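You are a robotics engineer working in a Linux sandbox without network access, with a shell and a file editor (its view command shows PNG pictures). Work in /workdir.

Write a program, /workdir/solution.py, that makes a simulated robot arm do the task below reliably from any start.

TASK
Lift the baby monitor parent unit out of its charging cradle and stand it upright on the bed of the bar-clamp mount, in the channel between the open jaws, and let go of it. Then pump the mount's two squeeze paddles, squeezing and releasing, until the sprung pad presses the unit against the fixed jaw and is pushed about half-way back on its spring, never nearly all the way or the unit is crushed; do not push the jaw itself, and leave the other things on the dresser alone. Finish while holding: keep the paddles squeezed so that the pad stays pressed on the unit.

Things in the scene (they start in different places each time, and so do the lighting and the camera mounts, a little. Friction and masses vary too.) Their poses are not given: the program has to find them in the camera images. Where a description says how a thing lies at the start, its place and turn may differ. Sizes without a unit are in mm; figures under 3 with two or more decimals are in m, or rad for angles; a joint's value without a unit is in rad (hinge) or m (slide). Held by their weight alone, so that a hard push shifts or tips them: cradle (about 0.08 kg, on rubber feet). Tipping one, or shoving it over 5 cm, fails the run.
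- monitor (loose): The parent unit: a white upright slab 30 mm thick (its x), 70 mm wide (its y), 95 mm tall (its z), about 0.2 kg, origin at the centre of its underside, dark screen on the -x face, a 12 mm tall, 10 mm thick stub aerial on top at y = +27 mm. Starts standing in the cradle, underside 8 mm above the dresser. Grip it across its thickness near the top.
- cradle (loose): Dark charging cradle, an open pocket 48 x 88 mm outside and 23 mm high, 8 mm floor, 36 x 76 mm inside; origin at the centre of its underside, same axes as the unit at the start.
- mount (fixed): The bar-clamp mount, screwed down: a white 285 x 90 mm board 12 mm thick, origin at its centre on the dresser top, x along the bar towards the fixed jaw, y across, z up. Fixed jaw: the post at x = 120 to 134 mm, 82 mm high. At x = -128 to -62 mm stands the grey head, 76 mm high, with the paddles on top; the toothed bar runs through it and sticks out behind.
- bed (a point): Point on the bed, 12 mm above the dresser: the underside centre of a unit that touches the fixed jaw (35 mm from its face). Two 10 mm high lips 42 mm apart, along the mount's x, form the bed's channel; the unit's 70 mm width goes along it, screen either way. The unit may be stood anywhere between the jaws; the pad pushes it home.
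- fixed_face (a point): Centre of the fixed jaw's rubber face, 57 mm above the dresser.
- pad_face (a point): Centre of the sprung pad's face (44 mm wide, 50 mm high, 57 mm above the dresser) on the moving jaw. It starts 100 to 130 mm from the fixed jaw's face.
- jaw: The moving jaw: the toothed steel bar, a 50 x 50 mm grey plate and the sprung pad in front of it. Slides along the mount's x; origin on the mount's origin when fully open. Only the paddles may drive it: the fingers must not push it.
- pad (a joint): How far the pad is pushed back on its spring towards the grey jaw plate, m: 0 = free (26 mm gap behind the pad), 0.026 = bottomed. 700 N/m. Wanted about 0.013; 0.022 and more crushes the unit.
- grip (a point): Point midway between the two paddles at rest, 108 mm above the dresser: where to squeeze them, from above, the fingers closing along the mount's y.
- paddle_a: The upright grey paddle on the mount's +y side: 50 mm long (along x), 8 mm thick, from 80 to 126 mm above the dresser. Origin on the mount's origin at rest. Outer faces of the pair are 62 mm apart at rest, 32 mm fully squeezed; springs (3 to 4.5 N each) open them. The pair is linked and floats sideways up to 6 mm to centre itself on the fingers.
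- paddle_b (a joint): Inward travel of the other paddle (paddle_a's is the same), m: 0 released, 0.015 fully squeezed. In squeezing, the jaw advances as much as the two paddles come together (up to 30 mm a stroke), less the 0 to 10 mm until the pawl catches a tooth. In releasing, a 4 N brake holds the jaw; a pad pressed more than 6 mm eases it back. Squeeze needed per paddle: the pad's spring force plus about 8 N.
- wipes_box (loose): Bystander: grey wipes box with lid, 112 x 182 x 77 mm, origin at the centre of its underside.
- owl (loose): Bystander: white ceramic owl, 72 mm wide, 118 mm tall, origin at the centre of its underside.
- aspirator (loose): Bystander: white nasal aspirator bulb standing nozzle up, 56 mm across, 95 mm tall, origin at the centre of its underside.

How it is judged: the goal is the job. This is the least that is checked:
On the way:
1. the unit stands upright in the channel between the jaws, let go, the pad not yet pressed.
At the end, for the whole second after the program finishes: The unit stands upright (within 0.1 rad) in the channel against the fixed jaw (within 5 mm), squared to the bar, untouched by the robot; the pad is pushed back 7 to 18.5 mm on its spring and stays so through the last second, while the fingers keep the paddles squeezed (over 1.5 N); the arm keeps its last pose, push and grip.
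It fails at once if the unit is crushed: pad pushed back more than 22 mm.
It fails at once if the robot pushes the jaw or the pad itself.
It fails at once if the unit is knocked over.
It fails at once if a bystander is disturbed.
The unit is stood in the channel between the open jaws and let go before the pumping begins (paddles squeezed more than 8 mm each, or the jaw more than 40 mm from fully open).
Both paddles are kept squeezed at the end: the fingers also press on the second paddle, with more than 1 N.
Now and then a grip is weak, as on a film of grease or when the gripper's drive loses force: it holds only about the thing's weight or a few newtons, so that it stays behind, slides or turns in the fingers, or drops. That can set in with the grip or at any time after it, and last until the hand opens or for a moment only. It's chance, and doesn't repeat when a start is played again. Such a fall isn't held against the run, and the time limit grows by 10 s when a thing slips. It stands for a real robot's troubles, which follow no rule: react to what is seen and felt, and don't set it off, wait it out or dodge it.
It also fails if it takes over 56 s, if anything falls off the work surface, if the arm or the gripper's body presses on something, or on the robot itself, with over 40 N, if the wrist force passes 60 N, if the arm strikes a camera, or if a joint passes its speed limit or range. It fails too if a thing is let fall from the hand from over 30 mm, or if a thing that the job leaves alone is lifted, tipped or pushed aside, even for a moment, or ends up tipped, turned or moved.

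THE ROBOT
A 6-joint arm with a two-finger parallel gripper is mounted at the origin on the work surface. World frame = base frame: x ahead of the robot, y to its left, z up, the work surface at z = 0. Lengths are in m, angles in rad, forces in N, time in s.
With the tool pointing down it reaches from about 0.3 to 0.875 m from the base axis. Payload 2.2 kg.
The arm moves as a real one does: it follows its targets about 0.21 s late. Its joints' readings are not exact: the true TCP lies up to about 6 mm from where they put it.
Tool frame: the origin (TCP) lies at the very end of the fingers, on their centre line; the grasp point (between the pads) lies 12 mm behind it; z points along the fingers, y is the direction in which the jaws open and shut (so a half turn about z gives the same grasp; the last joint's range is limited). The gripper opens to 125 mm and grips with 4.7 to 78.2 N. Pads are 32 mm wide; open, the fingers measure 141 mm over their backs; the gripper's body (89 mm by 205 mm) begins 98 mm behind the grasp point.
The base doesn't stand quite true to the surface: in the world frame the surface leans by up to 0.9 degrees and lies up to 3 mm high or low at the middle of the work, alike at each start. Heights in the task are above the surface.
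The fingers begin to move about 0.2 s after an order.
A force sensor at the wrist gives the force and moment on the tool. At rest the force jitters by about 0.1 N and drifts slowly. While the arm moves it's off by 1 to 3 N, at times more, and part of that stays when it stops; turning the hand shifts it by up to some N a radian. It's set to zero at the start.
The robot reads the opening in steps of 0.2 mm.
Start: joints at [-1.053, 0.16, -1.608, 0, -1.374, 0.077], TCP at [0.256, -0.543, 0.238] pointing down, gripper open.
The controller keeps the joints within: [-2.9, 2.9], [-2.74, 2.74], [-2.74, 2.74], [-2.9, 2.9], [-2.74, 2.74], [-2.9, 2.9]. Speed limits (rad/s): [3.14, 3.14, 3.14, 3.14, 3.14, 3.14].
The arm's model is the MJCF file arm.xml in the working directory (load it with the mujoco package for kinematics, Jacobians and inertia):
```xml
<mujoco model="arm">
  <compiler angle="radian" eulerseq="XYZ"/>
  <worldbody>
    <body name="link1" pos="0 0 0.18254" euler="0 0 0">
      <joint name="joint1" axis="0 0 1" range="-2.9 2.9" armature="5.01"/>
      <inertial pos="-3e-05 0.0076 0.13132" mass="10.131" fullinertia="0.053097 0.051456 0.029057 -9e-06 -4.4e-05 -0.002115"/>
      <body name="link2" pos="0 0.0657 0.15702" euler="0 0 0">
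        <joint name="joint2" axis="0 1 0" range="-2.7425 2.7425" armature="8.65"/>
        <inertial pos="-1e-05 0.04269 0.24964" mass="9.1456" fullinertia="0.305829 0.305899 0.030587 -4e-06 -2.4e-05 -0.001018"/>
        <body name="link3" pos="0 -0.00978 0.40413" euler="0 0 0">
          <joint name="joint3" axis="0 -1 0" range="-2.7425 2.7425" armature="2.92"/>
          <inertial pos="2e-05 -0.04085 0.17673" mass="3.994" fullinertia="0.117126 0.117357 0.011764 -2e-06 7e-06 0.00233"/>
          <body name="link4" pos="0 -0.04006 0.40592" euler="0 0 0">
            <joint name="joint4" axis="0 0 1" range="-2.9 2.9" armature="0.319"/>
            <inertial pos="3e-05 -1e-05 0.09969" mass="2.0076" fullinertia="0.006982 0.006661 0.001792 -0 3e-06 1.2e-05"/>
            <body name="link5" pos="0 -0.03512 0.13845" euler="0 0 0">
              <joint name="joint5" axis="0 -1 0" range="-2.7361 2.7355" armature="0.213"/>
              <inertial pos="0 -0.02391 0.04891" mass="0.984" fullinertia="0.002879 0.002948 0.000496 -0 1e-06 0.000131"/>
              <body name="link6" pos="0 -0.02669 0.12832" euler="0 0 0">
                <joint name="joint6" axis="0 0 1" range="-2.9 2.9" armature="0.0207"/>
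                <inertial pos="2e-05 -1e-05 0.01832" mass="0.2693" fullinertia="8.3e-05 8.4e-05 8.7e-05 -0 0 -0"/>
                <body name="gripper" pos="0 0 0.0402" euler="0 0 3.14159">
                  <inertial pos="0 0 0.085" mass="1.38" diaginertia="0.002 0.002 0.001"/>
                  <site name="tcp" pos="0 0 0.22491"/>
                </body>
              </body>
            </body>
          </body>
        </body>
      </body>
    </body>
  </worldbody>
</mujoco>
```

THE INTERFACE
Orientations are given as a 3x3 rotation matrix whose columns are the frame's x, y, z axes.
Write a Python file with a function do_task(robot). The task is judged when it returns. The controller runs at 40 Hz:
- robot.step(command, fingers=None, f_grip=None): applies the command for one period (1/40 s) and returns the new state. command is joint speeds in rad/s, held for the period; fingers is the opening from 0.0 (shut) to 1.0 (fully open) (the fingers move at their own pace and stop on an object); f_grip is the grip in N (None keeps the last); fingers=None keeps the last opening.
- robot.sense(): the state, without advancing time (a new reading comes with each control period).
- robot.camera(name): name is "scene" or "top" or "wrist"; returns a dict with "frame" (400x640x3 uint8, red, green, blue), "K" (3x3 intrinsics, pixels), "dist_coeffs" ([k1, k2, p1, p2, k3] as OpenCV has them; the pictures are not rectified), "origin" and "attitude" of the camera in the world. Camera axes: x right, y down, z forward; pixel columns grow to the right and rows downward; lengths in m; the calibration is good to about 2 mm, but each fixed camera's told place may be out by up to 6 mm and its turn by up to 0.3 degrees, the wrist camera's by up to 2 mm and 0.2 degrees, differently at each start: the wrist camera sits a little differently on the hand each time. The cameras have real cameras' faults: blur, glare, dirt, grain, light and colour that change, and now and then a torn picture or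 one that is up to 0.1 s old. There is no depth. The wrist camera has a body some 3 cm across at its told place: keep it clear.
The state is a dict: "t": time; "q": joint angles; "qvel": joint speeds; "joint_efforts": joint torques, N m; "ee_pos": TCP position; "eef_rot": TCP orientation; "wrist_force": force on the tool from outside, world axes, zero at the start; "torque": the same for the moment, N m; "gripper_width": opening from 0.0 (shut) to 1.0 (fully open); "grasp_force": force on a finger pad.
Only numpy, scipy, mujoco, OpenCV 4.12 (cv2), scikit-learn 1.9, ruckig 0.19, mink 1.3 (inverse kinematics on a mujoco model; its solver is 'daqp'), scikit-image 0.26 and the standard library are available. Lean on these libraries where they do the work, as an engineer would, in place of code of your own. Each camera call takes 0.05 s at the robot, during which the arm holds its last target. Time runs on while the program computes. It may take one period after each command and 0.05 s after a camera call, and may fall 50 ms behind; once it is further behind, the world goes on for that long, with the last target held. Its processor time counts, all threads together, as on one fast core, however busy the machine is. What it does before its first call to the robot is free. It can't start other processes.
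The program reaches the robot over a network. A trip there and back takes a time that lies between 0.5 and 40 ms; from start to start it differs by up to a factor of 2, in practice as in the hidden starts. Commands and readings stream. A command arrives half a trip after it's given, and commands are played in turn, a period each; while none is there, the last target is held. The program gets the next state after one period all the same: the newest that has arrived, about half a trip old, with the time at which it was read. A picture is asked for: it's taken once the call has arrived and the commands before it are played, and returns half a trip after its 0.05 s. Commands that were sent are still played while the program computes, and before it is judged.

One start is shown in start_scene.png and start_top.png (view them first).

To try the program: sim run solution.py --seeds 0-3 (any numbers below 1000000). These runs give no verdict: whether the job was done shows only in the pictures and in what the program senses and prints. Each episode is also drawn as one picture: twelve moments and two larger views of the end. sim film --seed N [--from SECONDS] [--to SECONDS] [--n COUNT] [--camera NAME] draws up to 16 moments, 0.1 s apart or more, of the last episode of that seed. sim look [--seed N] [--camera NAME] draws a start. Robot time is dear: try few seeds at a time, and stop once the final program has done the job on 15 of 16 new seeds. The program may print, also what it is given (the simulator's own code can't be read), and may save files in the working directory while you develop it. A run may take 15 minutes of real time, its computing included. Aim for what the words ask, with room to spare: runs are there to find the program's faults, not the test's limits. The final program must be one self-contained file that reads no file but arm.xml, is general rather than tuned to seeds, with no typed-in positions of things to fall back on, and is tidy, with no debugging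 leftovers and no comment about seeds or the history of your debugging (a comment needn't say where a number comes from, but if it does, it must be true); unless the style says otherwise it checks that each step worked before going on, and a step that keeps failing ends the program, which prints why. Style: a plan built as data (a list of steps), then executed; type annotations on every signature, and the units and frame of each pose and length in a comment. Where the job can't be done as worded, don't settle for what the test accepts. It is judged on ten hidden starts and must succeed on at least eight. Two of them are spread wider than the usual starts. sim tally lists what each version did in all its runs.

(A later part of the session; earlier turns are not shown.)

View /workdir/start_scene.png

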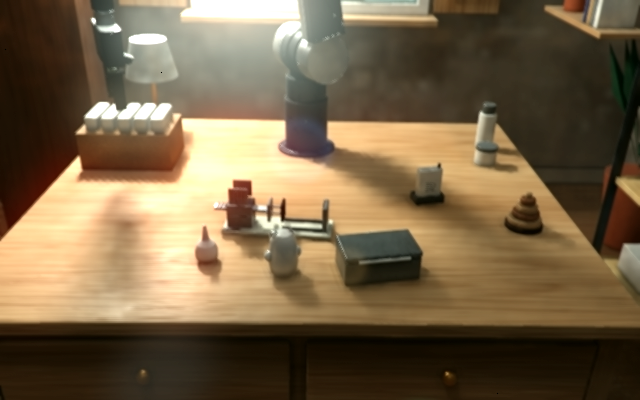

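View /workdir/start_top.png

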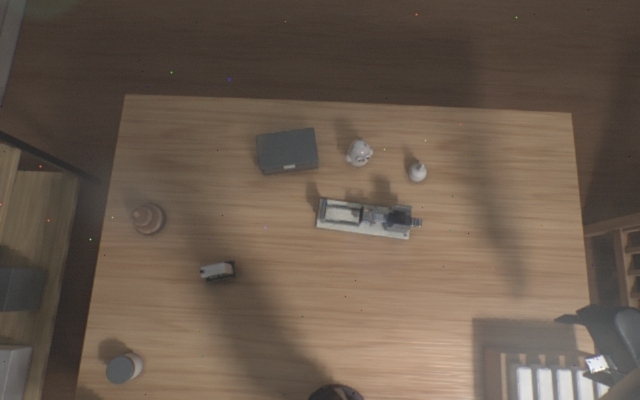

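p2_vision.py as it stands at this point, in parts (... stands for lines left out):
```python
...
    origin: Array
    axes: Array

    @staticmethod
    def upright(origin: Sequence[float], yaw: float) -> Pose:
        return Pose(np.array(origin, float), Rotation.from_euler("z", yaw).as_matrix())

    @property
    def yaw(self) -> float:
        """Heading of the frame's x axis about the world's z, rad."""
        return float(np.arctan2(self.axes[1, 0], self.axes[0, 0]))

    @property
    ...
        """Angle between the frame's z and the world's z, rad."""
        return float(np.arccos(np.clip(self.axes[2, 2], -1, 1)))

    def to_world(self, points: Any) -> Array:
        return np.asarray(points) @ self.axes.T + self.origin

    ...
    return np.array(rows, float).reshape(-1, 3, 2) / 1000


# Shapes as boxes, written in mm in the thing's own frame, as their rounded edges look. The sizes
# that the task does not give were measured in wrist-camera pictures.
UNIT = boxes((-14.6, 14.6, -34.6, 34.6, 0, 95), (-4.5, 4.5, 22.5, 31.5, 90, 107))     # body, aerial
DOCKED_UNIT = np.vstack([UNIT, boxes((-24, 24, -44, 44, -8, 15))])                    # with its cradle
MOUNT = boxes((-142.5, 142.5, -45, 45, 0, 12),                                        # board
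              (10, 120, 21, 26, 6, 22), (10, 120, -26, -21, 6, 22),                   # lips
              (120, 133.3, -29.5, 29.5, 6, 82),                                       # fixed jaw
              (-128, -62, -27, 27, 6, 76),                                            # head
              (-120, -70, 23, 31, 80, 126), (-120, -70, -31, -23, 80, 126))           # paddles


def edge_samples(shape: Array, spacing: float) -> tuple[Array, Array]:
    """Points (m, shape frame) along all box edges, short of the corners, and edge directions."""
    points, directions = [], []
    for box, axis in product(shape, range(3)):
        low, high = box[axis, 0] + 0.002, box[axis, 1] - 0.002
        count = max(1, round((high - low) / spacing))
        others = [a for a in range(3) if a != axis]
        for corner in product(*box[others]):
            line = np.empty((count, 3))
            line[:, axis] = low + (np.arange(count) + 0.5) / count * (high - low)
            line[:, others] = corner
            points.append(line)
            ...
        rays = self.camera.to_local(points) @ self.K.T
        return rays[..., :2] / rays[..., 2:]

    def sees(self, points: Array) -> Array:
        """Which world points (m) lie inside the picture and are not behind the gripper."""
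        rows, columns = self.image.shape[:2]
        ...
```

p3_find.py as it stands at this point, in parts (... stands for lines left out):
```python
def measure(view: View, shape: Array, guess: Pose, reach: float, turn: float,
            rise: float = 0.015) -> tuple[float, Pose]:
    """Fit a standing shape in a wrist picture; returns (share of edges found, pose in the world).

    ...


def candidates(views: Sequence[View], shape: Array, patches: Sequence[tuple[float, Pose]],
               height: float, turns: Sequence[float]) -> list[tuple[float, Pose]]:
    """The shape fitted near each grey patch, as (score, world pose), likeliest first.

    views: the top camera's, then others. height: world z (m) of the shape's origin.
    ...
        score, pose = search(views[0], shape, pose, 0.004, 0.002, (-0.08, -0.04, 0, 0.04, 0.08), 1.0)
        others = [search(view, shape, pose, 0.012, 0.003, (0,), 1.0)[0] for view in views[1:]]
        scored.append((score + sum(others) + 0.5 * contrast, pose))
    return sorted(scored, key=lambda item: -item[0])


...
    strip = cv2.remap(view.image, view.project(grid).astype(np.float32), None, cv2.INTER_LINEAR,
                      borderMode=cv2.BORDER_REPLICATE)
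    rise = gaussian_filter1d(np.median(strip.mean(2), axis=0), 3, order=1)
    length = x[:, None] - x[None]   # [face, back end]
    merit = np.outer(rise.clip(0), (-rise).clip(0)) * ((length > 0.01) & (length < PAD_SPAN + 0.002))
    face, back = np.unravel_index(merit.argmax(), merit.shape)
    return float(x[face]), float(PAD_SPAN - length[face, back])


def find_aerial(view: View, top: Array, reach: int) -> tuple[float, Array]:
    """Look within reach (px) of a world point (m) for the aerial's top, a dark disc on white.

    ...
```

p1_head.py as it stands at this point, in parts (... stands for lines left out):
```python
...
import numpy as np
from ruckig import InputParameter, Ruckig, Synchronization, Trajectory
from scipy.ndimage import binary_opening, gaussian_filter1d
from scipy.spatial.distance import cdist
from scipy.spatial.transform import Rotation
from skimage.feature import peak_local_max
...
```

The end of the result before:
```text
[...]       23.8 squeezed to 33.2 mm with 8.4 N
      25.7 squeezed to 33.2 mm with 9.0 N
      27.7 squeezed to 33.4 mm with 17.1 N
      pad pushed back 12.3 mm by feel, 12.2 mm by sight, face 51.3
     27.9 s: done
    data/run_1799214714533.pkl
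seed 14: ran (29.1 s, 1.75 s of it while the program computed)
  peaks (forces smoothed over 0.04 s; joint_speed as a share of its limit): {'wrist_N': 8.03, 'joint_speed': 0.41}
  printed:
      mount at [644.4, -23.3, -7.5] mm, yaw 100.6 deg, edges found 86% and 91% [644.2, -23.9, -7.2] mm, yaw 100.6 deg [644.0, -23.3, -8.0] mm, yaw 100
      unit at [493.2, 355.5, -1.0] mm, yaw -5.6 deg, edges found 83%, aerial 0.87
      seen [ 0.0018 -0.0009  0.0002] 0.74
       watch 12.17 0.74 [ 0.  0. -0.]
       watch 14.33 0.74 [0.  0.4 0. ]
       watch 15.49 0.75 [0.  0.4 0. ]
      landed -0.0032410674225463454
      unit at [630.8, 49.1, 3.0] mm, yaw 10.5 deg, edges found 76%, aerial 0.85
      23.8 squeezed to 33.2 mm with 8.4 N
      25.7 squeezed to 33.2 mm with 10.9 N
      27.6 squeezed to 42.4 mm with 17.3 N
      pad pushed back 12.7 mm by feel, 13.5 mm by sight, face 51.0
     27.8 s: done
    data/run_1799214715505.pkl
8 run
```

```bash
cd /workdir; python show.py data/run_1799214678927.pkl 8; python - <<'E'
from t7 import *
ims=[]
for f in sorted(glob.glob('data/run_*'))[-8:]:
    steps,shots=load(f); v=mk(groups(shots)[-1]); ims.append(cv2.resize(v.image[0:120,270:390,::-1],None,fx=4,fy=4,interpolation=cv2.INTER_CUBIC))
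grid(ims,4,'m3.png')
E
```

View /workdir/m.png

View /workdir/m2.png

View /workdir/m3.png

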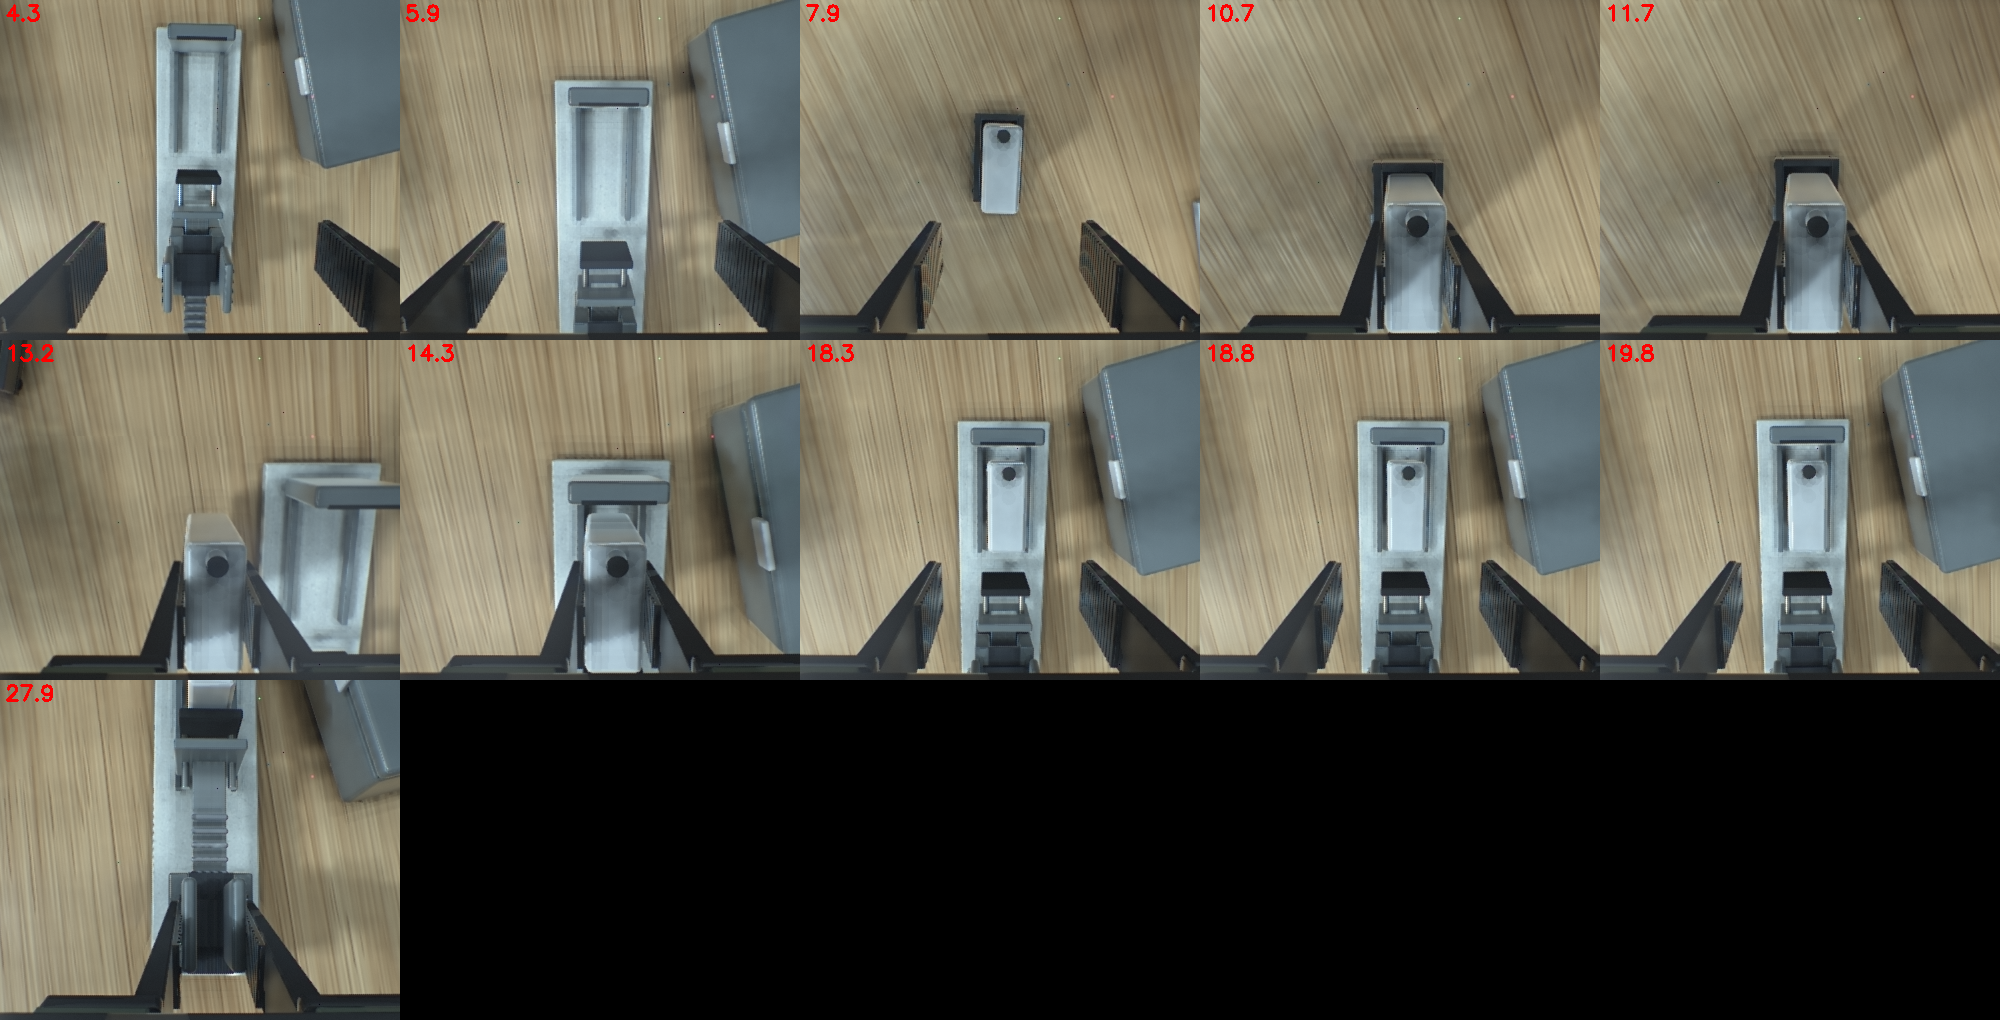

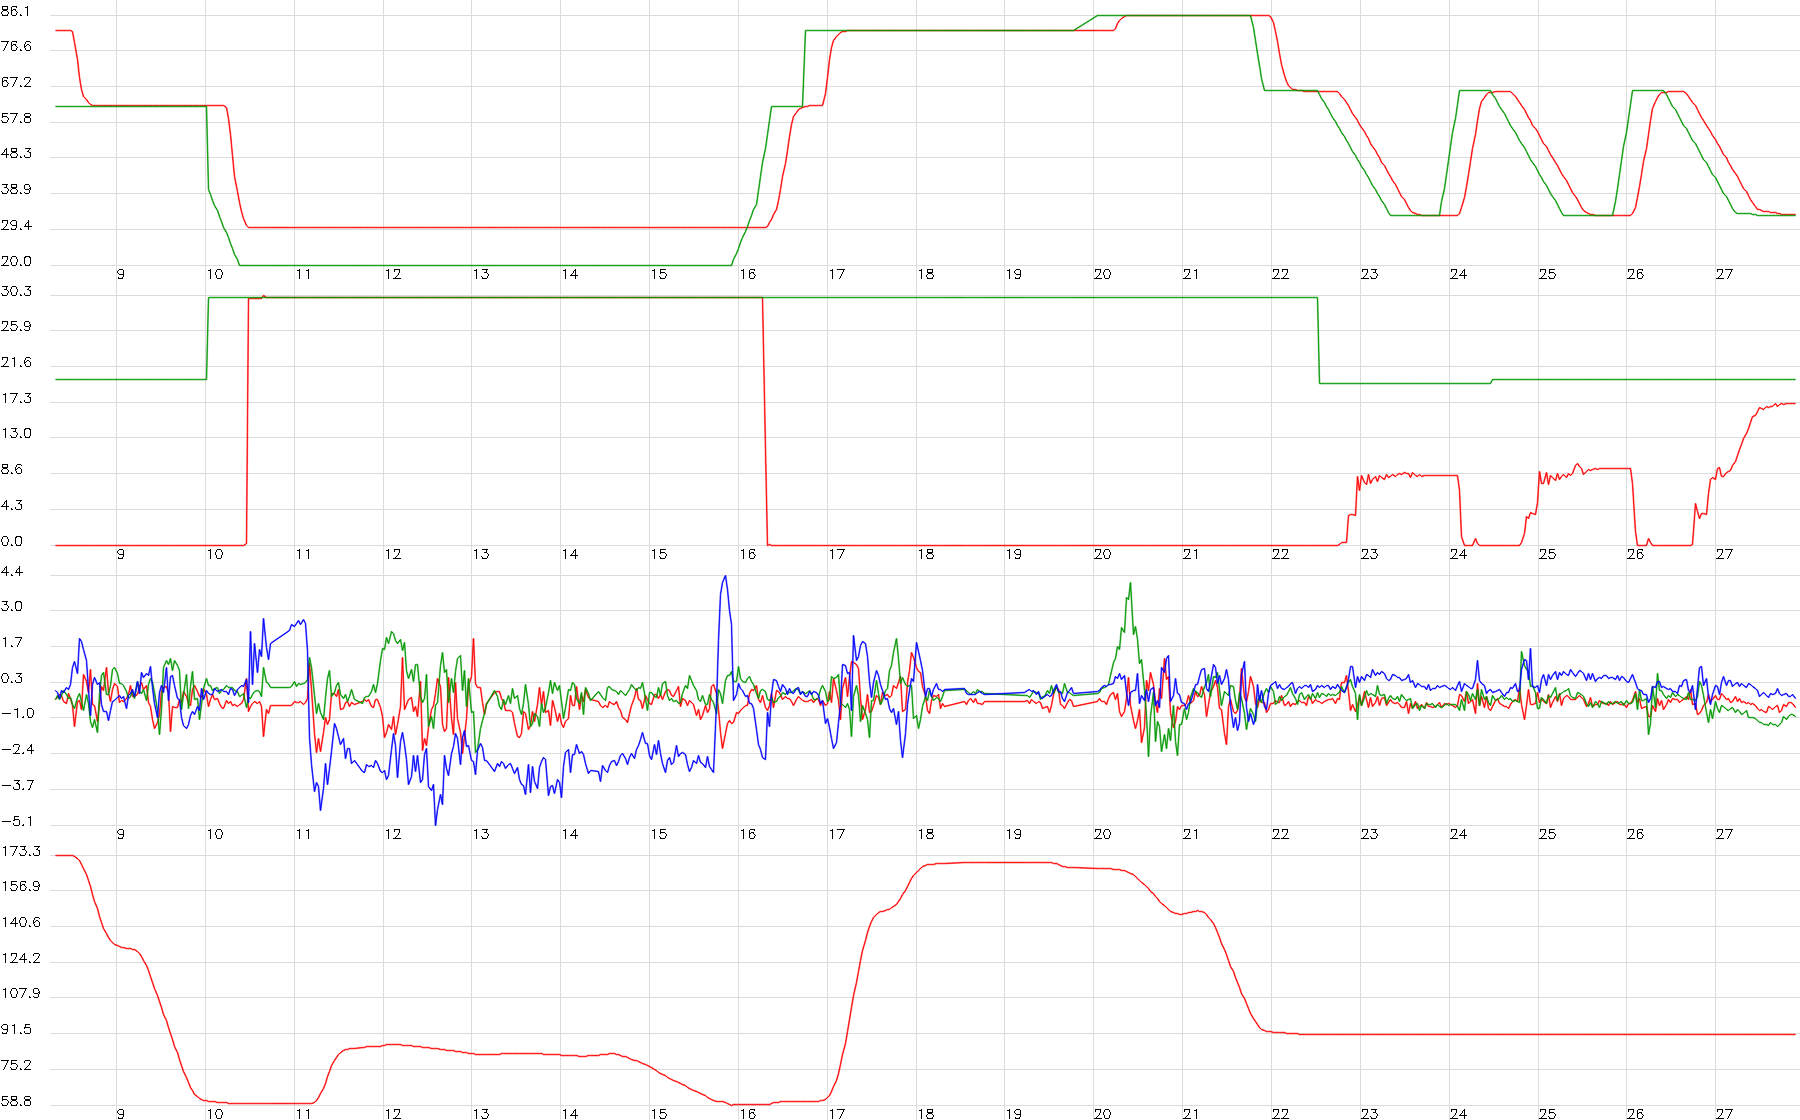

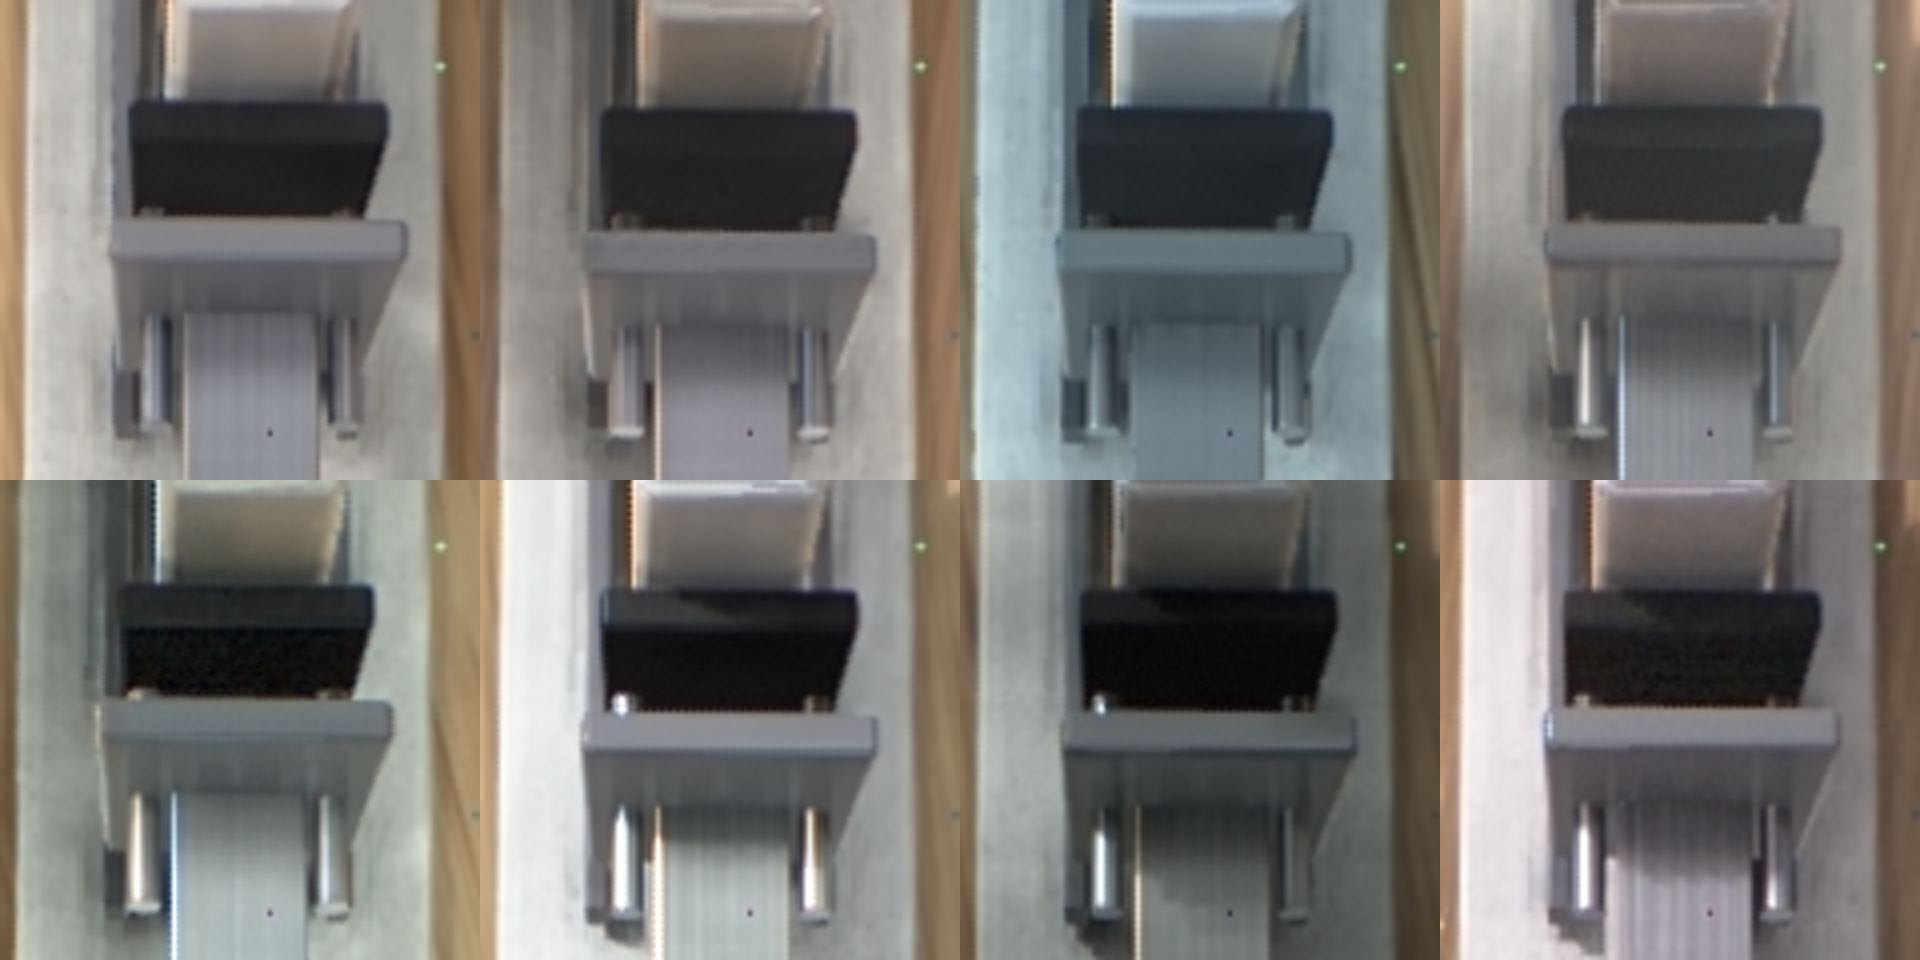

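```bash
cd /workdir; python - <<'E'
def rep(a,b,new):
    global s
    i=s.index(a); j=s.index(b,i) if b else len(s); s=s[:i]+new+s[j:]
s=open('p2_vision.py').read()
s=s.replace('''    def sees(self''','''    def on_level(self, pixel: Array, height: float) -> Array:
        """The world point (m) seen at a pixel, if it lies at this world z (m)."""
        ray = self.camera.axes @ np.linalg.solve(self.K, [*pixel, 1])
        return self.camera.origin + ray * (height - self.camera.origin[2]) / ray[2]

    def sees(self''')
rep("# Shapes as boxes","def edge_samples",'''# Shapes as boxes, written in mm in the thing's own frame, as their rounded edges look. The sizes
# that the task does not give were measured in wrist-camera pictures.
UNIT = boxes((-14.6, 14.6, -34.6, 34.6, 0, 95), (-4.5, 4.5, 22.5, 31.5, 90, 107))   # body, aerial
CRADLE = boxes((-24, 24, -44, 44, -8, 15))                                          # unit frame
DOCKED_UNIT = np.vstack([UNIT, CRADLE])
MOUNT = boxes((-142.5, 142.5, -45, 45, 0, 12),                                      # board
              (10, 120, 21, 26, 6, 22), (10, 120, -26, -21, 6, 22),                 # lips
              (120, 133.3, -29.5, 29.5, 6, 82),                                     # fixed jaw
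              (-128, -62, -27, 27, 6, 76),                                          # head
              (-120, -70, 23, 31, 80, 126), (-120, -70, -31, -23, 80, 126))         # paddles
AERIAL = np.array([0, 0.027, 0.107])   # m, unit frame: the middle of the aerial's top


def heights(shape: Array, points: Array) -> Array:
    """z of the shape's top over the xy of each point, 0 beside it (all in m, shape frame)."""
    xy = points[:, None, :2]
    inside = ((xy > shape[:, :2, 0]) & (xy < shape[:, :2, 1])).all(2)
    return (inside * shape[:, 2, 1]).max(1)


''')
open('p2_vision.py','w').write(s)

s=open('p3_find.py').read()
rep("    length = x[:, None]","def find_aerial",'''    ends, _ = find_peaks(rise, height=0.4 * rise.max())
    if len(ends) == 0:
        raise StepFailed("the pad cannot be made out")
    face = x[ends[-1]]   # the edge before it may be that between the pad's back and its top
    back = x[np.argmin(rise * (x < face))]
    return float(face), float(PAD_SPAN - (face - back))


''')
rep("def find_aerial",None,'''def aerial_spots(view: View, near: Array, reach: int) -> list[tuple[float, Array]]:
    """Dark discs like the aerial's top within reach (px) of a world point (m).

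    Returns up to four (likeness up to 1, pixel), best first.
    """
    radius = view.K[0, 0] * 0.005 / view.camera.to_local(near)[2]
    half = round(1.5 * radius)
    disc = np.clip(np.hypot(*np.mgrid[-half:half + 1, -half:half + 1]) - radius + 1, 0, 2)
    centre, side = view.project(near), 2 * (half + reach) + 1
    window = cv2.getRectSubPix(cv2.cvtColor(view.image, cv2.COLOR_RGB2GRAY), (side, side), tuple(centre))
    likeness = cv2.matchTemplate(window.astype(np.float32), disc.astype(np.float32), cv2.TM_CCOEFF_NORMED)
    peaks = peak_local_max(likeness, min_distance=5, threshold_abs=0.35, num_peaks=4, exclude_border=False)
    return [(float(likeness[row, column]), centre + (column, row) - reach) for row, column in peaks]


def locate_unit(view: View, shape: Array, guess: Pose, reach: int, rise: float) -> Pose:
    """The standing unit's pose (world), from its aerial within reach (px) of the guess and its edges.

    rise: how far the guess may be out in height, m.
    """
    top = guess.origin + (0, 0, AERIAL[2])
    scored = []
    for (likeness, pixel), yaw in product(aerial_spots(view, top, reach), np.radians(np.arange(0, 360, 5))):
        pose = Pose.placing(AERIAL, view.on_level(pixel, top[2]), yaw)
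        points, normals = view.outline(shape, pose, 0.005)
        if likeness > 0.55 and len(points) > 20:
            scored.append((likeness * view.match(pose.to_world(points)[None], normals, 1.5)[0], pose))
    if not scored:
        raise StepFailed("the wrist camera shows no upright unit")
    share, unit = measure(view, shape, max(scored, key=lambda item: item[0])[1], 0.0, 0.035, rise)
    print("   share", round(share, 2), round(max(s for s, _ in scored), 2))
    if share < 0.5:
        raise StepFailed(f"the wrist camera finds only {share:.0%} of an upright unit's edges")
    return Pose.upright(unit.origin, unit.yaw)


''')
s=s.replace('''    return sorted(scored, key=lambda item: -item[0])''','''    scored.sort(key=lambda item: -item[0])
    return [pose for score, pose in scored if score > 0.85 * scored[0][0]]''').replace("height: float, turns: Sequence[float]) -> list[tuple[float, Pose]]:","height: float, turns: Sequence[float]) -> list[Pose]:").replace('The shape fitted near each grey patch, as (score, world pose), likeliest first.','World poses of the shape near the grey patches: the likeliest, then any close rivals.')
s=s.replace('''def measure(view: View, shape: Array, guess: Pose, reach: float, turn: float,
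            rise: float = 0.015)''','''def measure(view: View, shape: Array, guess: Pose, reach: float, turn: float,
            rise: float)''')
open('p3_find.py','w').write(s)

s=open('p2_vision.py').read()
s=s.replace('''    @property
    def yaw''','''    @staticmethod
    def placing(point: Sequence[float], at: Array, yaw: float) -> Pose:
        """The upright frame with this yaw (rad) whose own point (m) lies at a world point (m)."""
        turned = Pose.upright((0, 0, 0), yaw)
        return Pose(at - turned.to_world(point), turned.axes)

    @property
    def yaw''')
rep("    @property\n    def lean","    def to_world","")
open('p2_vision.py','w').write(s)
s=open('p1_head.py').read()
s=s.replace("from scipy.spatial.distance","from scipy.signal import find_peaks\nfrom scipy.spatial.distance")
open('p1_head.py','w').write(s)
E
cat > p5_job.py <<'E'
# ---------------------------------------------------------------- the job

GRIP_HEIGHT = 0.054     # m, unit frame z of the TCP: the pads cover the unit's top 41 mm
UNIT_THICKNESS = 0.03   # m
UNIT_OPENING = 0.062    # m between the fingers before and after holding the unit
UNIT_GRIP = 30.0        # N
CRADLE_FLOOR = 0.008    # m above the dresser
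BED_HEIGHT = 0.012      # m above the dresser
CARRY_HEIGHT = 0.035    # m from the dresser to the unit: if it slides, it lands still between the fingers
OVER_HEIGHT = 0.14      # m from the dresser to the unit where it has to pass over things
CLEAR_HEIGHT = 0.15     # m above the dresser: the empty hand's TCP clears the things of the task
STAND_X = 0.073         # m, mount frame: where the unit is stood, 12 mm short of the fixed jaw
GATE_Y = 0.085          # m, mount frame: beside the board, from where the unit goes in between the jaws
PADDLE_POINT = (-0.093, 0.0, 0.098)         # m, mount frame: the TCP on the paddles
PADDLE_TILT = 0.33                          # rad: leaning the hand lets the wrist camera see the pad
PADDLES_FREE, PADDLES_SHUT = 0.066, 0.033   # m between the fingers
FACE_HOME = 0.05                            # m, mount frame x of the pad's face on a unit pushed home
PAD_GOAL, PAD_SLACK = 0.013, 0.002          # m pushed back
PAD_RATE = 700.0        # N/m
GRIP_MARGIN = 2.5       # N of grip allowed beyond what the wanted squeeze takes


class Job:
    """The steps of the task and what they have found out. Poses are in the world frame."""

    mount: Pose
    unit: Pose      # where the unit was last seen or let go
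    dock: Pose      # the unit's pose in its cradle
    clutter: Array  # m, world: points of the other things on the dresser
    heading: float  # rad, unit frame: of the hand that holds the unit
    seat: Array     # m, unit frame: the TCP that holds the unit
    aerial: Array   # m, wrist camera frame: the held unit's aerial
    empty: float    # N, world z of the wrist force before the unit was gripped

    def __init__(self, robot: Any) -> None:
        self.arm = Arm(robot)
        self.mount_guesses: deque[Pose] = deque()
        self.unit_guesses: deque[Pose] = deque()
        self.side_steps = cycle((0.0, 0.02, -0.02))   # m: a second look is taken from another place
        self.docked = True             # the unit is in its cradle
        self.stops: list[Array] = []   # m, world: points of the route under which the ground is flat
        self.idle_force = 8.0          # N to squeeze the paddles with the pad free
        self.pumped = False

    # -- finding things

    def survey(self) -> None:
        views = [self.arm.look("top"), self.arm.look("scene")]
        dresser = GreyMap(views[0])
        self.mount_guesses = deque(candidates(
            views, MOUNT, dresser.patches((0.3, 0.095), 2, dresser.in_reach), 0.0,
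            [turn + flip for turn in (-0.05, 0, 0.05) for flip in (0, np.pi)]))
        if not self.mount_guesses:
            raise StepFailed("the top camera shows no mount")
        free = ~dresser.on(self.mount_guesses[0], (0.18, 0.07))
        self.unit_guesses = deque(candidates(
            views, DOCKED_UNIT, dresser.patches((0.048, 0.085), 8, dresser.in_reach & free), CRADLE_FLOOR,
            np.radians(np.arange(0, 180, 12))))
        if not self.unit_guesses:
            raise StepFailed("the top camera shows no unit")
        self.clutter = dresser.points[binary_opening(dresser.grey > 0.5, np.ones((5, 5))) & free]
        self.arm.move(self.arm.target + [0, 0, 0.03, 0, 0])

    def rise(self) -> None:
        """Take the empty hand straight up, if it is down among things."""
        arm = self.arm
        if arm.target[2] < CLEAR_HEIGHT - 0.02:
            arm.move([*arm.target[:2], CLEAR_HEIGHT, *arm.target[3:]], 0.3)

    def look_from(self, pose: Array) -> View:
        """A wrist picture from a hand pose."""
        self.rise()
        self.arm.move(pose)
        self.arm.settle()
        return self.arm.look()

    def measure_mount(self) -> None:
        guess = self.mount_guesses[0]
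        self.mount_guesses.rotate(-1)
        aside = next(self.side_steps)
        share, whole = measure(self.look_from(hand_pose(guess, (-0.02, aside, 0.21))), MOUNT, guess, 0.024, 0.105, 0.015)
        if share < 0.55:
            raise StepFailed(f"the wrist camera finds only {share:.0%} of the mount's edges")
        _, close = measure(self.look_from(hand_pose(whole, (0.04, aside, CLEAR_HEIGHT))), MOUNT, whole, 0.003, 0.0, 0.01)
        stand = (STAND_X, 0, BED_HEIGHT)
        if np.linalg.norm((whole.to_world(stand) - close.to_world(stand))[:2]) > 0.004:
            raise StepFailed("two views of the mount disagree")
        self.mount = Pose.placing(stand, (whole.to_world(stand) + close.to_world(stand)) / 2, whole.yaw)
        print(f"  mount at {describe(self.mount)}", round(share, 2))

    def in_dock(self, unit: Pose) -> bool:
        return bool(np.linalg.norm((unit.origin - self.dock.origin)[:2]) < 0.007)

    def grounded(self, unit: Pose) -> Pose:
        """The unit's pose brought to the height of the cradle's floor, the board or the dresser below it."""
        board = heights(MOUNT[:1], self.mount.to_local([unit.origin]))[0]
        height = self.dock.origin[2] if self.in_dock(unit) else self.mount.origin[2] + board
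        return Pose(np.array([*unit.origin[:2], height]), unit.axes)

    def look_at_unit(self, guess: Pose, aside: float) -> View:
        if np.sin(guess.yaw - self.arm.target[3]) > 0:   # take the half turn nearer to the hand's heading
            guess = Pose(guess.origin, guess.axes * [-1, -1, 1])
        return self.look_from(hand_pose(guess, (aside, -0.035, 0.165), np.pi / 2))

    def measure_unit(self) -> None:
        guess = self.unit_guesses[0]
        self.unit_guesses.rotate(-1)
        view = self.look_at_unit(guess, next(self.side_steps))
        if self.docked:
            self.unit = self.dock = locate_unit(view, DOCKED_UNIT, guess, 80, 0.015)
        else:
            unit = self.grounded(locate_unit(view, UNIT, guess, 200, 0.0))
            if np.linalg.norm(unit.origin - guess.origin) > 0.01:   # it was seen at a slant
                unit = self.grounded(locate_unit(self.look_at_unit(unit, 0.0), UNIT, unit, 60, 0.0))
            self.unit = unit
        self.unit_guesses = deque([self.unit])
        print(f"  unit at {describe(self.unit)}", (self.mount.to_local(self.unit.origin) * 1000).round(1))

    # -- moving the unit

    def unit_stands(self) -> bool:
        """Whether the unit, as last measured, stands in the channel between the jaws."""
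        x, y, _ = self.mount.to_local(self.unit.origin)
        return 0.03 < x < 0.09 and abs(y) < 0.009 and abs(np.cos(self.unit.yaw - self.mount.yaw)) < 0.18

    def held_unit(self) -> Pose:
        """Where the unit is if it has not moved in the hand."""
        return Pose.placing(self.seat, self.arm.tool.origin, self.arm.target[3] - self.heading)

    def fingers_on_unit(self) -> bool:
        return abs(self.arm.opening - UNIT_THICKNESS) < 0.003

    def close_on_unit(self) -> None:
        self.arm.set_fingers(UNIT_THICKNESS + 0.008, UNIT_GRIP, rest=False)
        self.arm.set_fingers(UNIT_THICKNESS - 0.01, UNIT_GRIP, 0.06)

    def grip_unit(self) -> None:
        """Grip with the aerial on the camera's side or, if the wrist cannot turn so, still in its view."""
        arm = self.arm
        ahead = can_reach(hand_pose(self.unit, (0, 0, 0), np.pi / 2))
        self.heading = np.pi / 2 if ahead else -np.pi / 2
        self.seat = np.array([0, 0 if ahead else 0.014, GRIP_HEIGHT])
        arm.fingers = UNIT_OPENING
        arm.move(hand_pose(self.unit, (*self.seat[:2], 0.125), self.heading))
        arm.wait(0.1)
        if not arm.move(hand_pose(self.unit, self.seat, self.heading), 0.12, arm.guard(8)):
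            raise StepFailed("a finger met something on the way down")
        arm.wait(0.2)
        self.empty = arm.force[2]
        self.close_on_unit()
        if not self.fingers_on_unit():
            raise StepFailed(f"the fingers closed to {arm.opening * 1000:.0f} mm, not on the unit")
        view, held = arm.look(), self.held_unit()
        expected = held.to_world(AERIAL)
        spots = aerial_spots(view, expected, 20)
        if not spots:
            raise StepFailed("the unit is not seen between the fingers")
        seen = view.on_level(spots[0][1], expected[2])
        self.aerial = view.camera.to_local(seen)
        # The fingers centre the unit, so what sideways offset it shows is the camera's own error,
        # which is in the mount's measured pose too.
        self.seat[0] -= np.clip(held.to_local(seen)[0], -0.003, 0.003)

    def has_slid(self, pictures: int) -> bool:
        view = self.arm.look(count=pictures)
        expected = view.camera.to_world(self.aerial)
        spots = aerial_spots(view, expected, 30)
        print(f"   watch {self.arm.state['t']:.2f}", [(round(l, 2), (p - view.project(expected)).round()) for l, p in spots[:1]])
        return not spots or np.linalg.norm(spots[0][1] - view.project(expected)) > 4

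    def grip_gave_way(self) -> bool:
        return not self.fingers_on_unit() or self.arm.state["grasp_force"] < 0.4 * UNIT_GRIP

    def check_hold(self) -> None:
        if self.grip_gave_way():
            raise StepFailed("the grip has given way")
        if self.has_slid(1) and self.has_slid(3):
            raise StepFailed("the unit has slid in the fingers")

    def lift_unit(self) -> None:
        arm = self.arm
        rest = CRADLE_FLOOR if self.in_dock(self.unit) else self.unit.origin[2] - self.mount.origin[2]
        if not arm.move(arm.target + [0, 0, CARRY_HEIGHT - rest, 0, 0], 0.12, arm.guard(15)):
            raise StepFailed("the unit is caught")
        arm.wait(0.25)
        self.check_hold()

    def carry_to(self, pose: Array, speed: float) -> None:
        """Move the held unit to a hand pose, stopping for a look if the wrist no longer feels its weight."""
        arm = self.arm
        for doubt in (0.3, -0.2, -0.7, -np.inf):   # N: after each false alarm the wrist is trusted less
            bumped, recent = arm.guard(8), deque([self.empty - 2] * 7, maxlen=7)

            def trouble() -> bool:
                recent.append(arm.force[2])
                return bumped() or self.grip_gave_way() or np.mean(recent) > self.empty - doubt

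            arrived = arm.move(pose, speed, trouble)
            arm.wait(0.15)
            self.check_hold()
            if arrived:
                return
            print("  false alarm")
        raise StepFailed("the unit met something on the way")

    def route(self) -> list[tuple[float, float, float]]:
        """Points (m, mount frame) for the unit's underside: low and in from the side if the way is free."""
        start = self.mount.to_local(self.unit.origin)[:2]
        end = (STAND_X, 0.0, CARRY_HEIGHT)
        if abs(start[0] - STAND_X) < 0.008 and abs(start[1]) < GATE_Y:
            return [end]
        others = self.clutter[cdist(self.clutter[:, :2], [self.dock.origin[:2]])[:, 0] > 0.075]
        robot_side = np.copysign(GATE_Y, self.mount.to_local((0, 0, 0))[1])
        for side, corner in product((robot_side, -robot_side), (None, 0.2, -0.26)):
            way = [(STAND_X, side)] if corner is None else [(corner, side), (STAND_X, side)]
            swept = np.vstack([np.linspace(a, b, 30) for a, b in zip([start, *way], way)])
            near_mount = (np.abs(swept - (-0.03, 0)) < (0.215, 0.07)).all(1).any()   # board, bar and half a unit
            if not near_mount and cdist(swept, self.mount.to_local(others)[:, :2]).min(initial=1.0) > 0.06:
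                return [(x, y, CARRY_HEIGHT) for x, y in way] + [end]
        return [(*start, OVER_HEIGHT), (STAND_X, 0.0, OVER_HEIGHT), end]

    def carry_unit(self) -> None:
        def holding(point: Array, turn: float) -> Array:
            return hand_pose(Pose.upright(point, self.mount.yaw + turn), self.seat, self.heading)

        print("  route", np.round(self.route(), 3).tolist())
        self.stops = [self.mount.to_world(point) for point in self.route()]
        turn = min((turn for turn in (-np.pi / 2, np.pi / 2) if can_reach(holding(self.stops[-1], turn))),
                   key=lambda turn: abs(holding(self.stops[-1], turn)[3] - self.arm.target[3]))
        for point in self.stops:
            self.carry_to(holding(point, turn), 0.12 if point is self.stops[-1] else 0.2)

    def lower_unit(self, speed: float) -> None:
        """Lower at speed (m/s) until the unit is felt to land or, in a weak grip, must have landed."""
        arm = self.arm
        lowest = self.grounded(self.held_unit()).origin[2] + GRIP_HEIGHT - 0.016
        arm.move([*arm.target[:2], lowest, *arm.target[3:]], speed, arm.guard(4.5))
        arm.wait(0.1)

    def stand_unit(self) -> None:
        self.lower_unit(0.02)
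        print("  landed", self.mount.to_local(self.held_unit().origin)[2] - BED_HEIGHT)
        if self.mount.to_local(self.held_unit().origin)[2] > BED_HEIGHT + 0.009:
            raise StepFailed("the unit landed above the bed")
        self.let_go()

    def let_go(self) -> None:
        """Open the fingers around the standing unit and note where it should be."""
        self.unit = self.grounded(self.held_unit())
        self.unit_guesses, self.docked = deque([self.unit]), self.in_dock(self.unit) and self.fingers_on_unit()
        if self.arm.fingers < UNIT_OPENING:
            self.arm.set_fingers(UNIT_THICKNESS + 0.006, UNIT_GRIP, 0.06, rest=False)
            self.arm.set_fingers(UNIT_OPENING, UNIT_GRIP, 0.15)

    def on_edge(self, unit: Pose) -> bool:
        """Whether the unit would come down on the edge of the cradle, the board or a lip."""
        footprint = unit.to_world([(x, y, 0) for x in np.linspace(-0.017, 0.017, 9) for y in (-0.036, 0, 0.036)])
        on_cradle = heights(CRADLE, self.dock.to_local(footprint)).any() and not self.in_dock(unit)
        return on_cradle or np.ptp(heights(MOUNT[:3], self.mount.to_local(footprint))) > 0

    def put_down(self) -> None:
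        """After a slip or a bump: stand the unit on flat ground, if it is still in the hand, and let go."""
        arm = self.arm
        arm.settle()
        if self.fingers_on_unit():
            self.lower_unit(0.03)
        if self.fingers_on_unit() and self.stops and self.on_edge(self.held_unit()):
            print("  regrip")
            # Let go here it would topple: loosen the fingers only, grip afresh and move it first.
            arm.set_fingers(UNIT_THICKNESS + 0.006, UNIT_GRIP)
            arm.move([*arm.target[:2], self.mount.origin[2] + BED_HEIGHT + GRIP_HEIGHT, *arm.target[3:]], 0.08, arm.guard(8))
            self.close_on_unit()
            arm.move(arm.target + [0, 0, CARRY_HEIGHT, 0, 0], 0.12, arm.guard(15))
            here = self.held_unit().origin
            stop = min(self.stops[:-1] or self.stops, key=lambda point: np.linalg.norm(point - here))
            arm.move(arm.target + [*(stop - here)[:2], 0, 0, 0], 0.15, arm.guard(8))
            arm.settle()
            self.lower_unit(0.03)
        self.let_go()

    def check_standing(self) -> None:
        self.measure_unit()
        if not self.unit_stands():
            raise StepFailed("the unit does not stand in the channel")

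    # -- pumping

    def reach_paddles(self) -> None:
        arm = self.arm
        self.rise()
        arm.fingers = PADDLES_FREE + 0.02
        arm.move(hand_pose(self.mount, (*PADDLE_POINT[:2], CLEAR_HEIGHT + 0.005), 0, PADDLE_TILT))
        arm.wait(0.1)
        if not arm.move(hand_pose(self.mount, PADDLE_POINT, 0, PADDLE_TILT), 0.1, arm.guard(8)):
            raise StepFailed("a finger met something beside the paddles")
        self.release_paddles()
        arm.settle()

    def release_paddles(self) -> None:
        self.arm.set_fingers(PADDLES_FREE, self.arm.grip, 0.15)

    def leave_paddles(self) -> None:
        """Open the hand at once, then bring the fingers back for a fresh stroke."""
        self.arm.set_fingers(PADDLES_FREE + 0.016, self.arm.grip)
        self.release_paddles()

    def pad_felt(self) -> float:
        """How far the pad is pushed back (m), from the force on the fingers in a squeeze."""
        return max(0.0, self.arm.state["grasp_force"] - self.idle_force) / PAD_RATE

    def squeeze(self) -> None:
        """One stroke, until the paddles are shut or the pad is felt to be pushed back enough.

        The jaw travels no further than the fingers, so they are never sent further than the pad
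        still has to go. They hold by position: stalled on their force limit, they would chatter.
        """
        arm = self.arm
        arm.grip = self.idle_force + PAD_RATE * PAD_GOAL + GRIP_MARGIN
        felt, openings = deque([0.0], maxlen=3), [arm.opening]
        for _ in range(round(4.0 / PERIOD)):
            goal = max(arm.opening - (PAD_GOAL - max(felt)), PADDLES_SHUT)
            arm.fingers = float(np.clip(goal, arm.fingers - 0.04 * PERIOD, arm.fingers))
            arm.wait(PERIOD)
            felt.append(self.pad_felt())
            openings.append(arm.opening)
            if arm.opening > min(openings) + 0.002:
                raise StepFailed("the paddles pushed the fingers open")
            if len(openings) > 20 and openings[-12] - arm.opening < 0.0005:
                break
        if arm.opening > arm.fingers + 0.002:
            raise StepFailed("the fingers lack the force to squeeze the paddles")

    def pump(self) -> None:
        arm = self.arm
        for _ in range(7):
            first, self.pumped = not self.pumped, True
            self.squeeze()
            force = arm.state["grasp_force"]
            print(f"  squeezed to {arm.opening * 1000:.1f} mm with {force:.1f} N")
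            if first and abs(force - self.idle_force) < 2:   # the first stroke is too short to press the pad
                self.idle_force = force
            if self.pad_felt() > PAD_GOAL - PAD_SLACK:
                return
            self.release_paddles()
        raise StepFailed("pumping does not press the pad")

    def check_clamped(self) -> None:
        face, seen = read_pad(self.arm.look(), self.mount)
        self.arm.wait(PERIOD)
        felt = self.pad_felt()
        print(f"  pad pushed back {felt * 1000:.1f} mm by feel, {seen * 1000:.1f} mm by sight", face)
        if max(abs(felt - PAD_GOAL), abs(seen - PAD_GOAL)) > 2 * PAD_SLACK:
            raise StepFailed("the pad is not held half-way back")
        if abs(face - FACE_HOME) > 0.006:
            raise StepFailed("the pad does not hold the unit against the fixed jaw")


def describe(pose: Pose) -> str:
    return f"{np.round(pose.origin * 1000, 1).tolist()} mm, yaw {np.degrees(pose.yaw):.1f} deg"


# ---------------------------------------------------------------- the plan

@dataclass(frozen=True)
class Step:
    """One step; its action checks its own outcome and raises StepFailed if that is wrong."""
    name: str
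    action: Callable[[Job], None]
    skip_if: Callable[[Job], bool] | None = None
    recover: Callable[[Job], None] | None = None   # run after a failure
    back_to: str | None = None                     # the step to go on from then; by default this one
    tries: int = 3


PLAN = [
    Step("survey the dresser", Job.survey),
    Step("measure the mount", Job.measure_mount),
    Step("measure the unit", Job.measure_unit),
    Step("grip the unit", Job.grip_unit, skip_if=Job.unit_stands, recover=Job.let_go, back_to="measure the unit"),
    Step("lift the unit", Job.lift_unit, skip_if=Job.unit_stands, recover=Job.put_down, back_to="measure the unit"),
    Step("carry the unit", Job.carry_unit, skip_if=Job.unit_stands, recover=Job.put_down, back_to="measure the unit"),
    Step("stand the unit", Job.stand_unit, skip_if=Job.unit_stands, recover=Job.put_down, back_to="measure the unit"),
    Step("check that it stands", Job.check_standing, back_to="measure the unit"),
    Step("reach for the paddles", Job.reach_paddles),
    Step("pump", Job.pump, recover=Job.leave_paddles, tries=5),
    Step("check the clamp and hold", Job.check_clamped, recover=Job.leave_paddles, back_to="pump"),
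]


def execute(plan: Sequence[Step], job: Job) -> None:
    names = [step.name for step in plan]
    failures: Counter[str] = Counter()
    index = 0
    while index < len(plan):
        step = plan[index]
        try:
            if step.skip_if is None or not step.skip_if(job):
                print(f"{job.arm.state['t']:5.1f} s: {step.name}")
                step.action(job)
            index += 1
        except StepFailed as reason:
            failures[step.name] += 1
            print(f"  failed: {reason}")
            if failures[step.name] >= step.tries:
                print(f"Giving up: '{step.name}' failed {step.tries} times, last because {reason}.")
                return
            if step.recover is not None:
                step.recover(job)
            index = names.index(step.back_to or step.name)
    print(f"{job.arm.state['t']:5.1f} s: done")


def do_task(robot: Any) -> None:
    execute(PLAN, Job(robot))
E
python - <<'E'
s=open('p5_job.py').read()
s=s.replace("        self.side_steps = cycle((0.0, 0.02, -0.02))   # m: a second look is taken from another place\n","        self.aside = 0.0               # m: after a failed look, the next is taken from a little to the side\n")
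s=s.replace("        aside = next(self.side_steps)\n","").replace("(-0.02, aside, 0.21)","(-0.02, self.aside, 0.21)").replace("(0.04, aside, CLEAR","(0.04, self.aside, CLEAR")
s=s.replace("def look_at_unit(self, guess: Pose, aside: float)","def look_at_unit(self, guess: Pose)").replace("(aside, -0.035","(self.aside, -0.035").replace("guess, next(self.side_steps))","guess)").replace("self.look_at_unit(unit, 0.0)","self.look_at_unit(unit)")
s=s.replace('''    def measure_mount(self)''','''    def step_aside(self) -> None:
        """Take the next looks from elsewhere, away from whatever glare or dirt spoilt the last."""
        self.aside = -self.aside or 0.02

    def measure_mount(self)''')
s=s.replace("Job.measure_mount)","Job.measure_mount, recover=Job.step_aside)").replace("Job.measure_unit),","Job.measure_unit, recover=Job.step_aside),").replace("Job.check_standing, back","Job.check_standing, recover=Job.step_aside, back")
open('p5_job.py','w').write(s)
s=open('t6.py').read().replace("[0][1]\n","[0]\n"); open('t6.py','w').write(s)
E
sh build.sh; cat > t11.py <<'E'
from t7 import *
for f,steps,vs,W in list(runs())[1:]:
    m=coarse_m(vs); q,m=measure(mk(W[0]),MOUNT,m,.024,.105,.015); m=Pose.upright(m.origin-[0,0,.001],m.yaw)
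    v=mk(W[2]); tool=v.hand[0]; g=Pose.upright(tool.to_world((.035,0,0))*[1,1,0]+[0,0,.008],tool.yaw-np.pi/2)
    t=time.time(); u=locate_unit(v,DOCKED_UNIT,g,80,.015); t=time.time()-t
    i=[k for k,w in enumerate(W) if k>4 and w[0][2]['ee_pos'][2]>.15][0]; v=mk(W[i])
    g=Pose.upright(m.to_world((.073,0,.012)),m.yaw-np.pi/2); t2=time.time(); u2=locate_unit(v,UNIT,g,200,0);t2=time.time()-t2
    print(f[-10:-4],round(q,2),round(t,2),round(t2,2),describe(u),(m.to_local(u2.origin)*1000).round(1),round(np.degrees(u2.yaw-g.yaw),1),'pad',np.round(np.array(read_pad(mk(W[-1]),m))*1000,1))
E
python t11.py | paste - - -
```

```text
   share 0.88 0.43	   share 0.67 0.39	304628 0.79 0.5 0.3 [511.9, 332.3, 4.8] mm, yaw 18.9 deg [72.4 -2.7  8.5] -0.1 pad [55.2  9.8]
   share 0.89 0.44	   share 0.9 0.45	305117 0.79 0.53 0.3 [444.0, 301.5, -2.8] mm, yaw -1.4 deg [76.6 -1.1 10.7] -0.2 pad [ 61.8 -16.2]
   share 0.79 0.44	   share 0.64 0.43	415812 0.84 0.54 0.29 [477.2, 248.7, -0.6] mm, yaw 0.3 deg [72.7 -3.1 11.3] -0.1 pad [52. 12.]
   share 0.89 0.54	   share 0.81 0.43	417029 0.83 0.53 0.29 [554.1, 202.6, -1.7] mm, yaw 16.1 deg [74.9 -3.5 13.3] -0.0 pad [55.2 11. ]
   share 0.76 0.47	   share 0.86 0.45	420350 0.82 0.54 0.3 [371.9, 251.0, -2.9] mm, yaw 26.4 deg [75.2 -2.4  7.1] -0.2 pad [53.2 13.5]
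   share 0.8 0.45	   share 0.88 0.45	422696 0.74 0.53 0.3 [537.5, 359.7, 2.6] mm, yaw -24.6 deg [73.5  1.4 14.7] 1.4 pad [54.  10.8]
   share 0.84 0.53	   share 0.75 0.49	672586 0.71 0.53 0.29 [463.4, 219.6, 5.2] mm, yaw -0.7 deg [72.8 -1.2 10.7] -0.6 pad [53.  13.5]
   share 0.91 0.55	   share 0.9 0.47	677151 0.81 0.55 0.29 [406.0, 230.4, 6.4] mm, yaw -18.7 deg [73.3 -0.9 12. ] -0.3 pad [52.  12.2]
   share 0.85 0.52	   share 0.73 0.48	678927 0.78 0.53 0.29 [384.9, 185.8, 0.1] mm, yaw -23.8 deg [72.1 -0.9  9.2] -0.8 pad [52.  12.5]
   share 0.88 0.48	   share 0.71 0.51	681380 0.76 0.56 0.31 [537.2, 379.7, 0.4] mm, yaw -12.0 deg [73.1  0.4 11.9] -0.7 pad [52.2 13. ]
   share 0.79 0.52	   share 0.8 0.53	712985 0.84 0.55 0.29 [401.7, 154.0, 0.1] mm, yaw 15.6 deg [73.4 -1.  11.9] -0.5 pad [56.  10.5]
   share 0.89 0.49	   share 0.78 0.49	714533 0.81 0.52 0.29 [527.7, 300.2, -1.8] mm, yaw 28.6 deg [73.  -0.3 12.7] 0.3 pad [51.3 12.5]
   share 0.8 0.49	   share 0.83 0.5	715258 0.79 0.54 0.29 [558.5, 320.7, -0.4] mm, yaw 6.2 deg [74.3 -1.1 10.9] -0.2 pad [52.5 12.5]
   share 0.83 0.51	   share 0.87 0.55	715505 0.86 0.54 0.29 [493.2, 355.4, -0.8] mm, yaw -5.6 deg [73.8  0.1  9.2] -0.9 pad [52.  13.2]
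```

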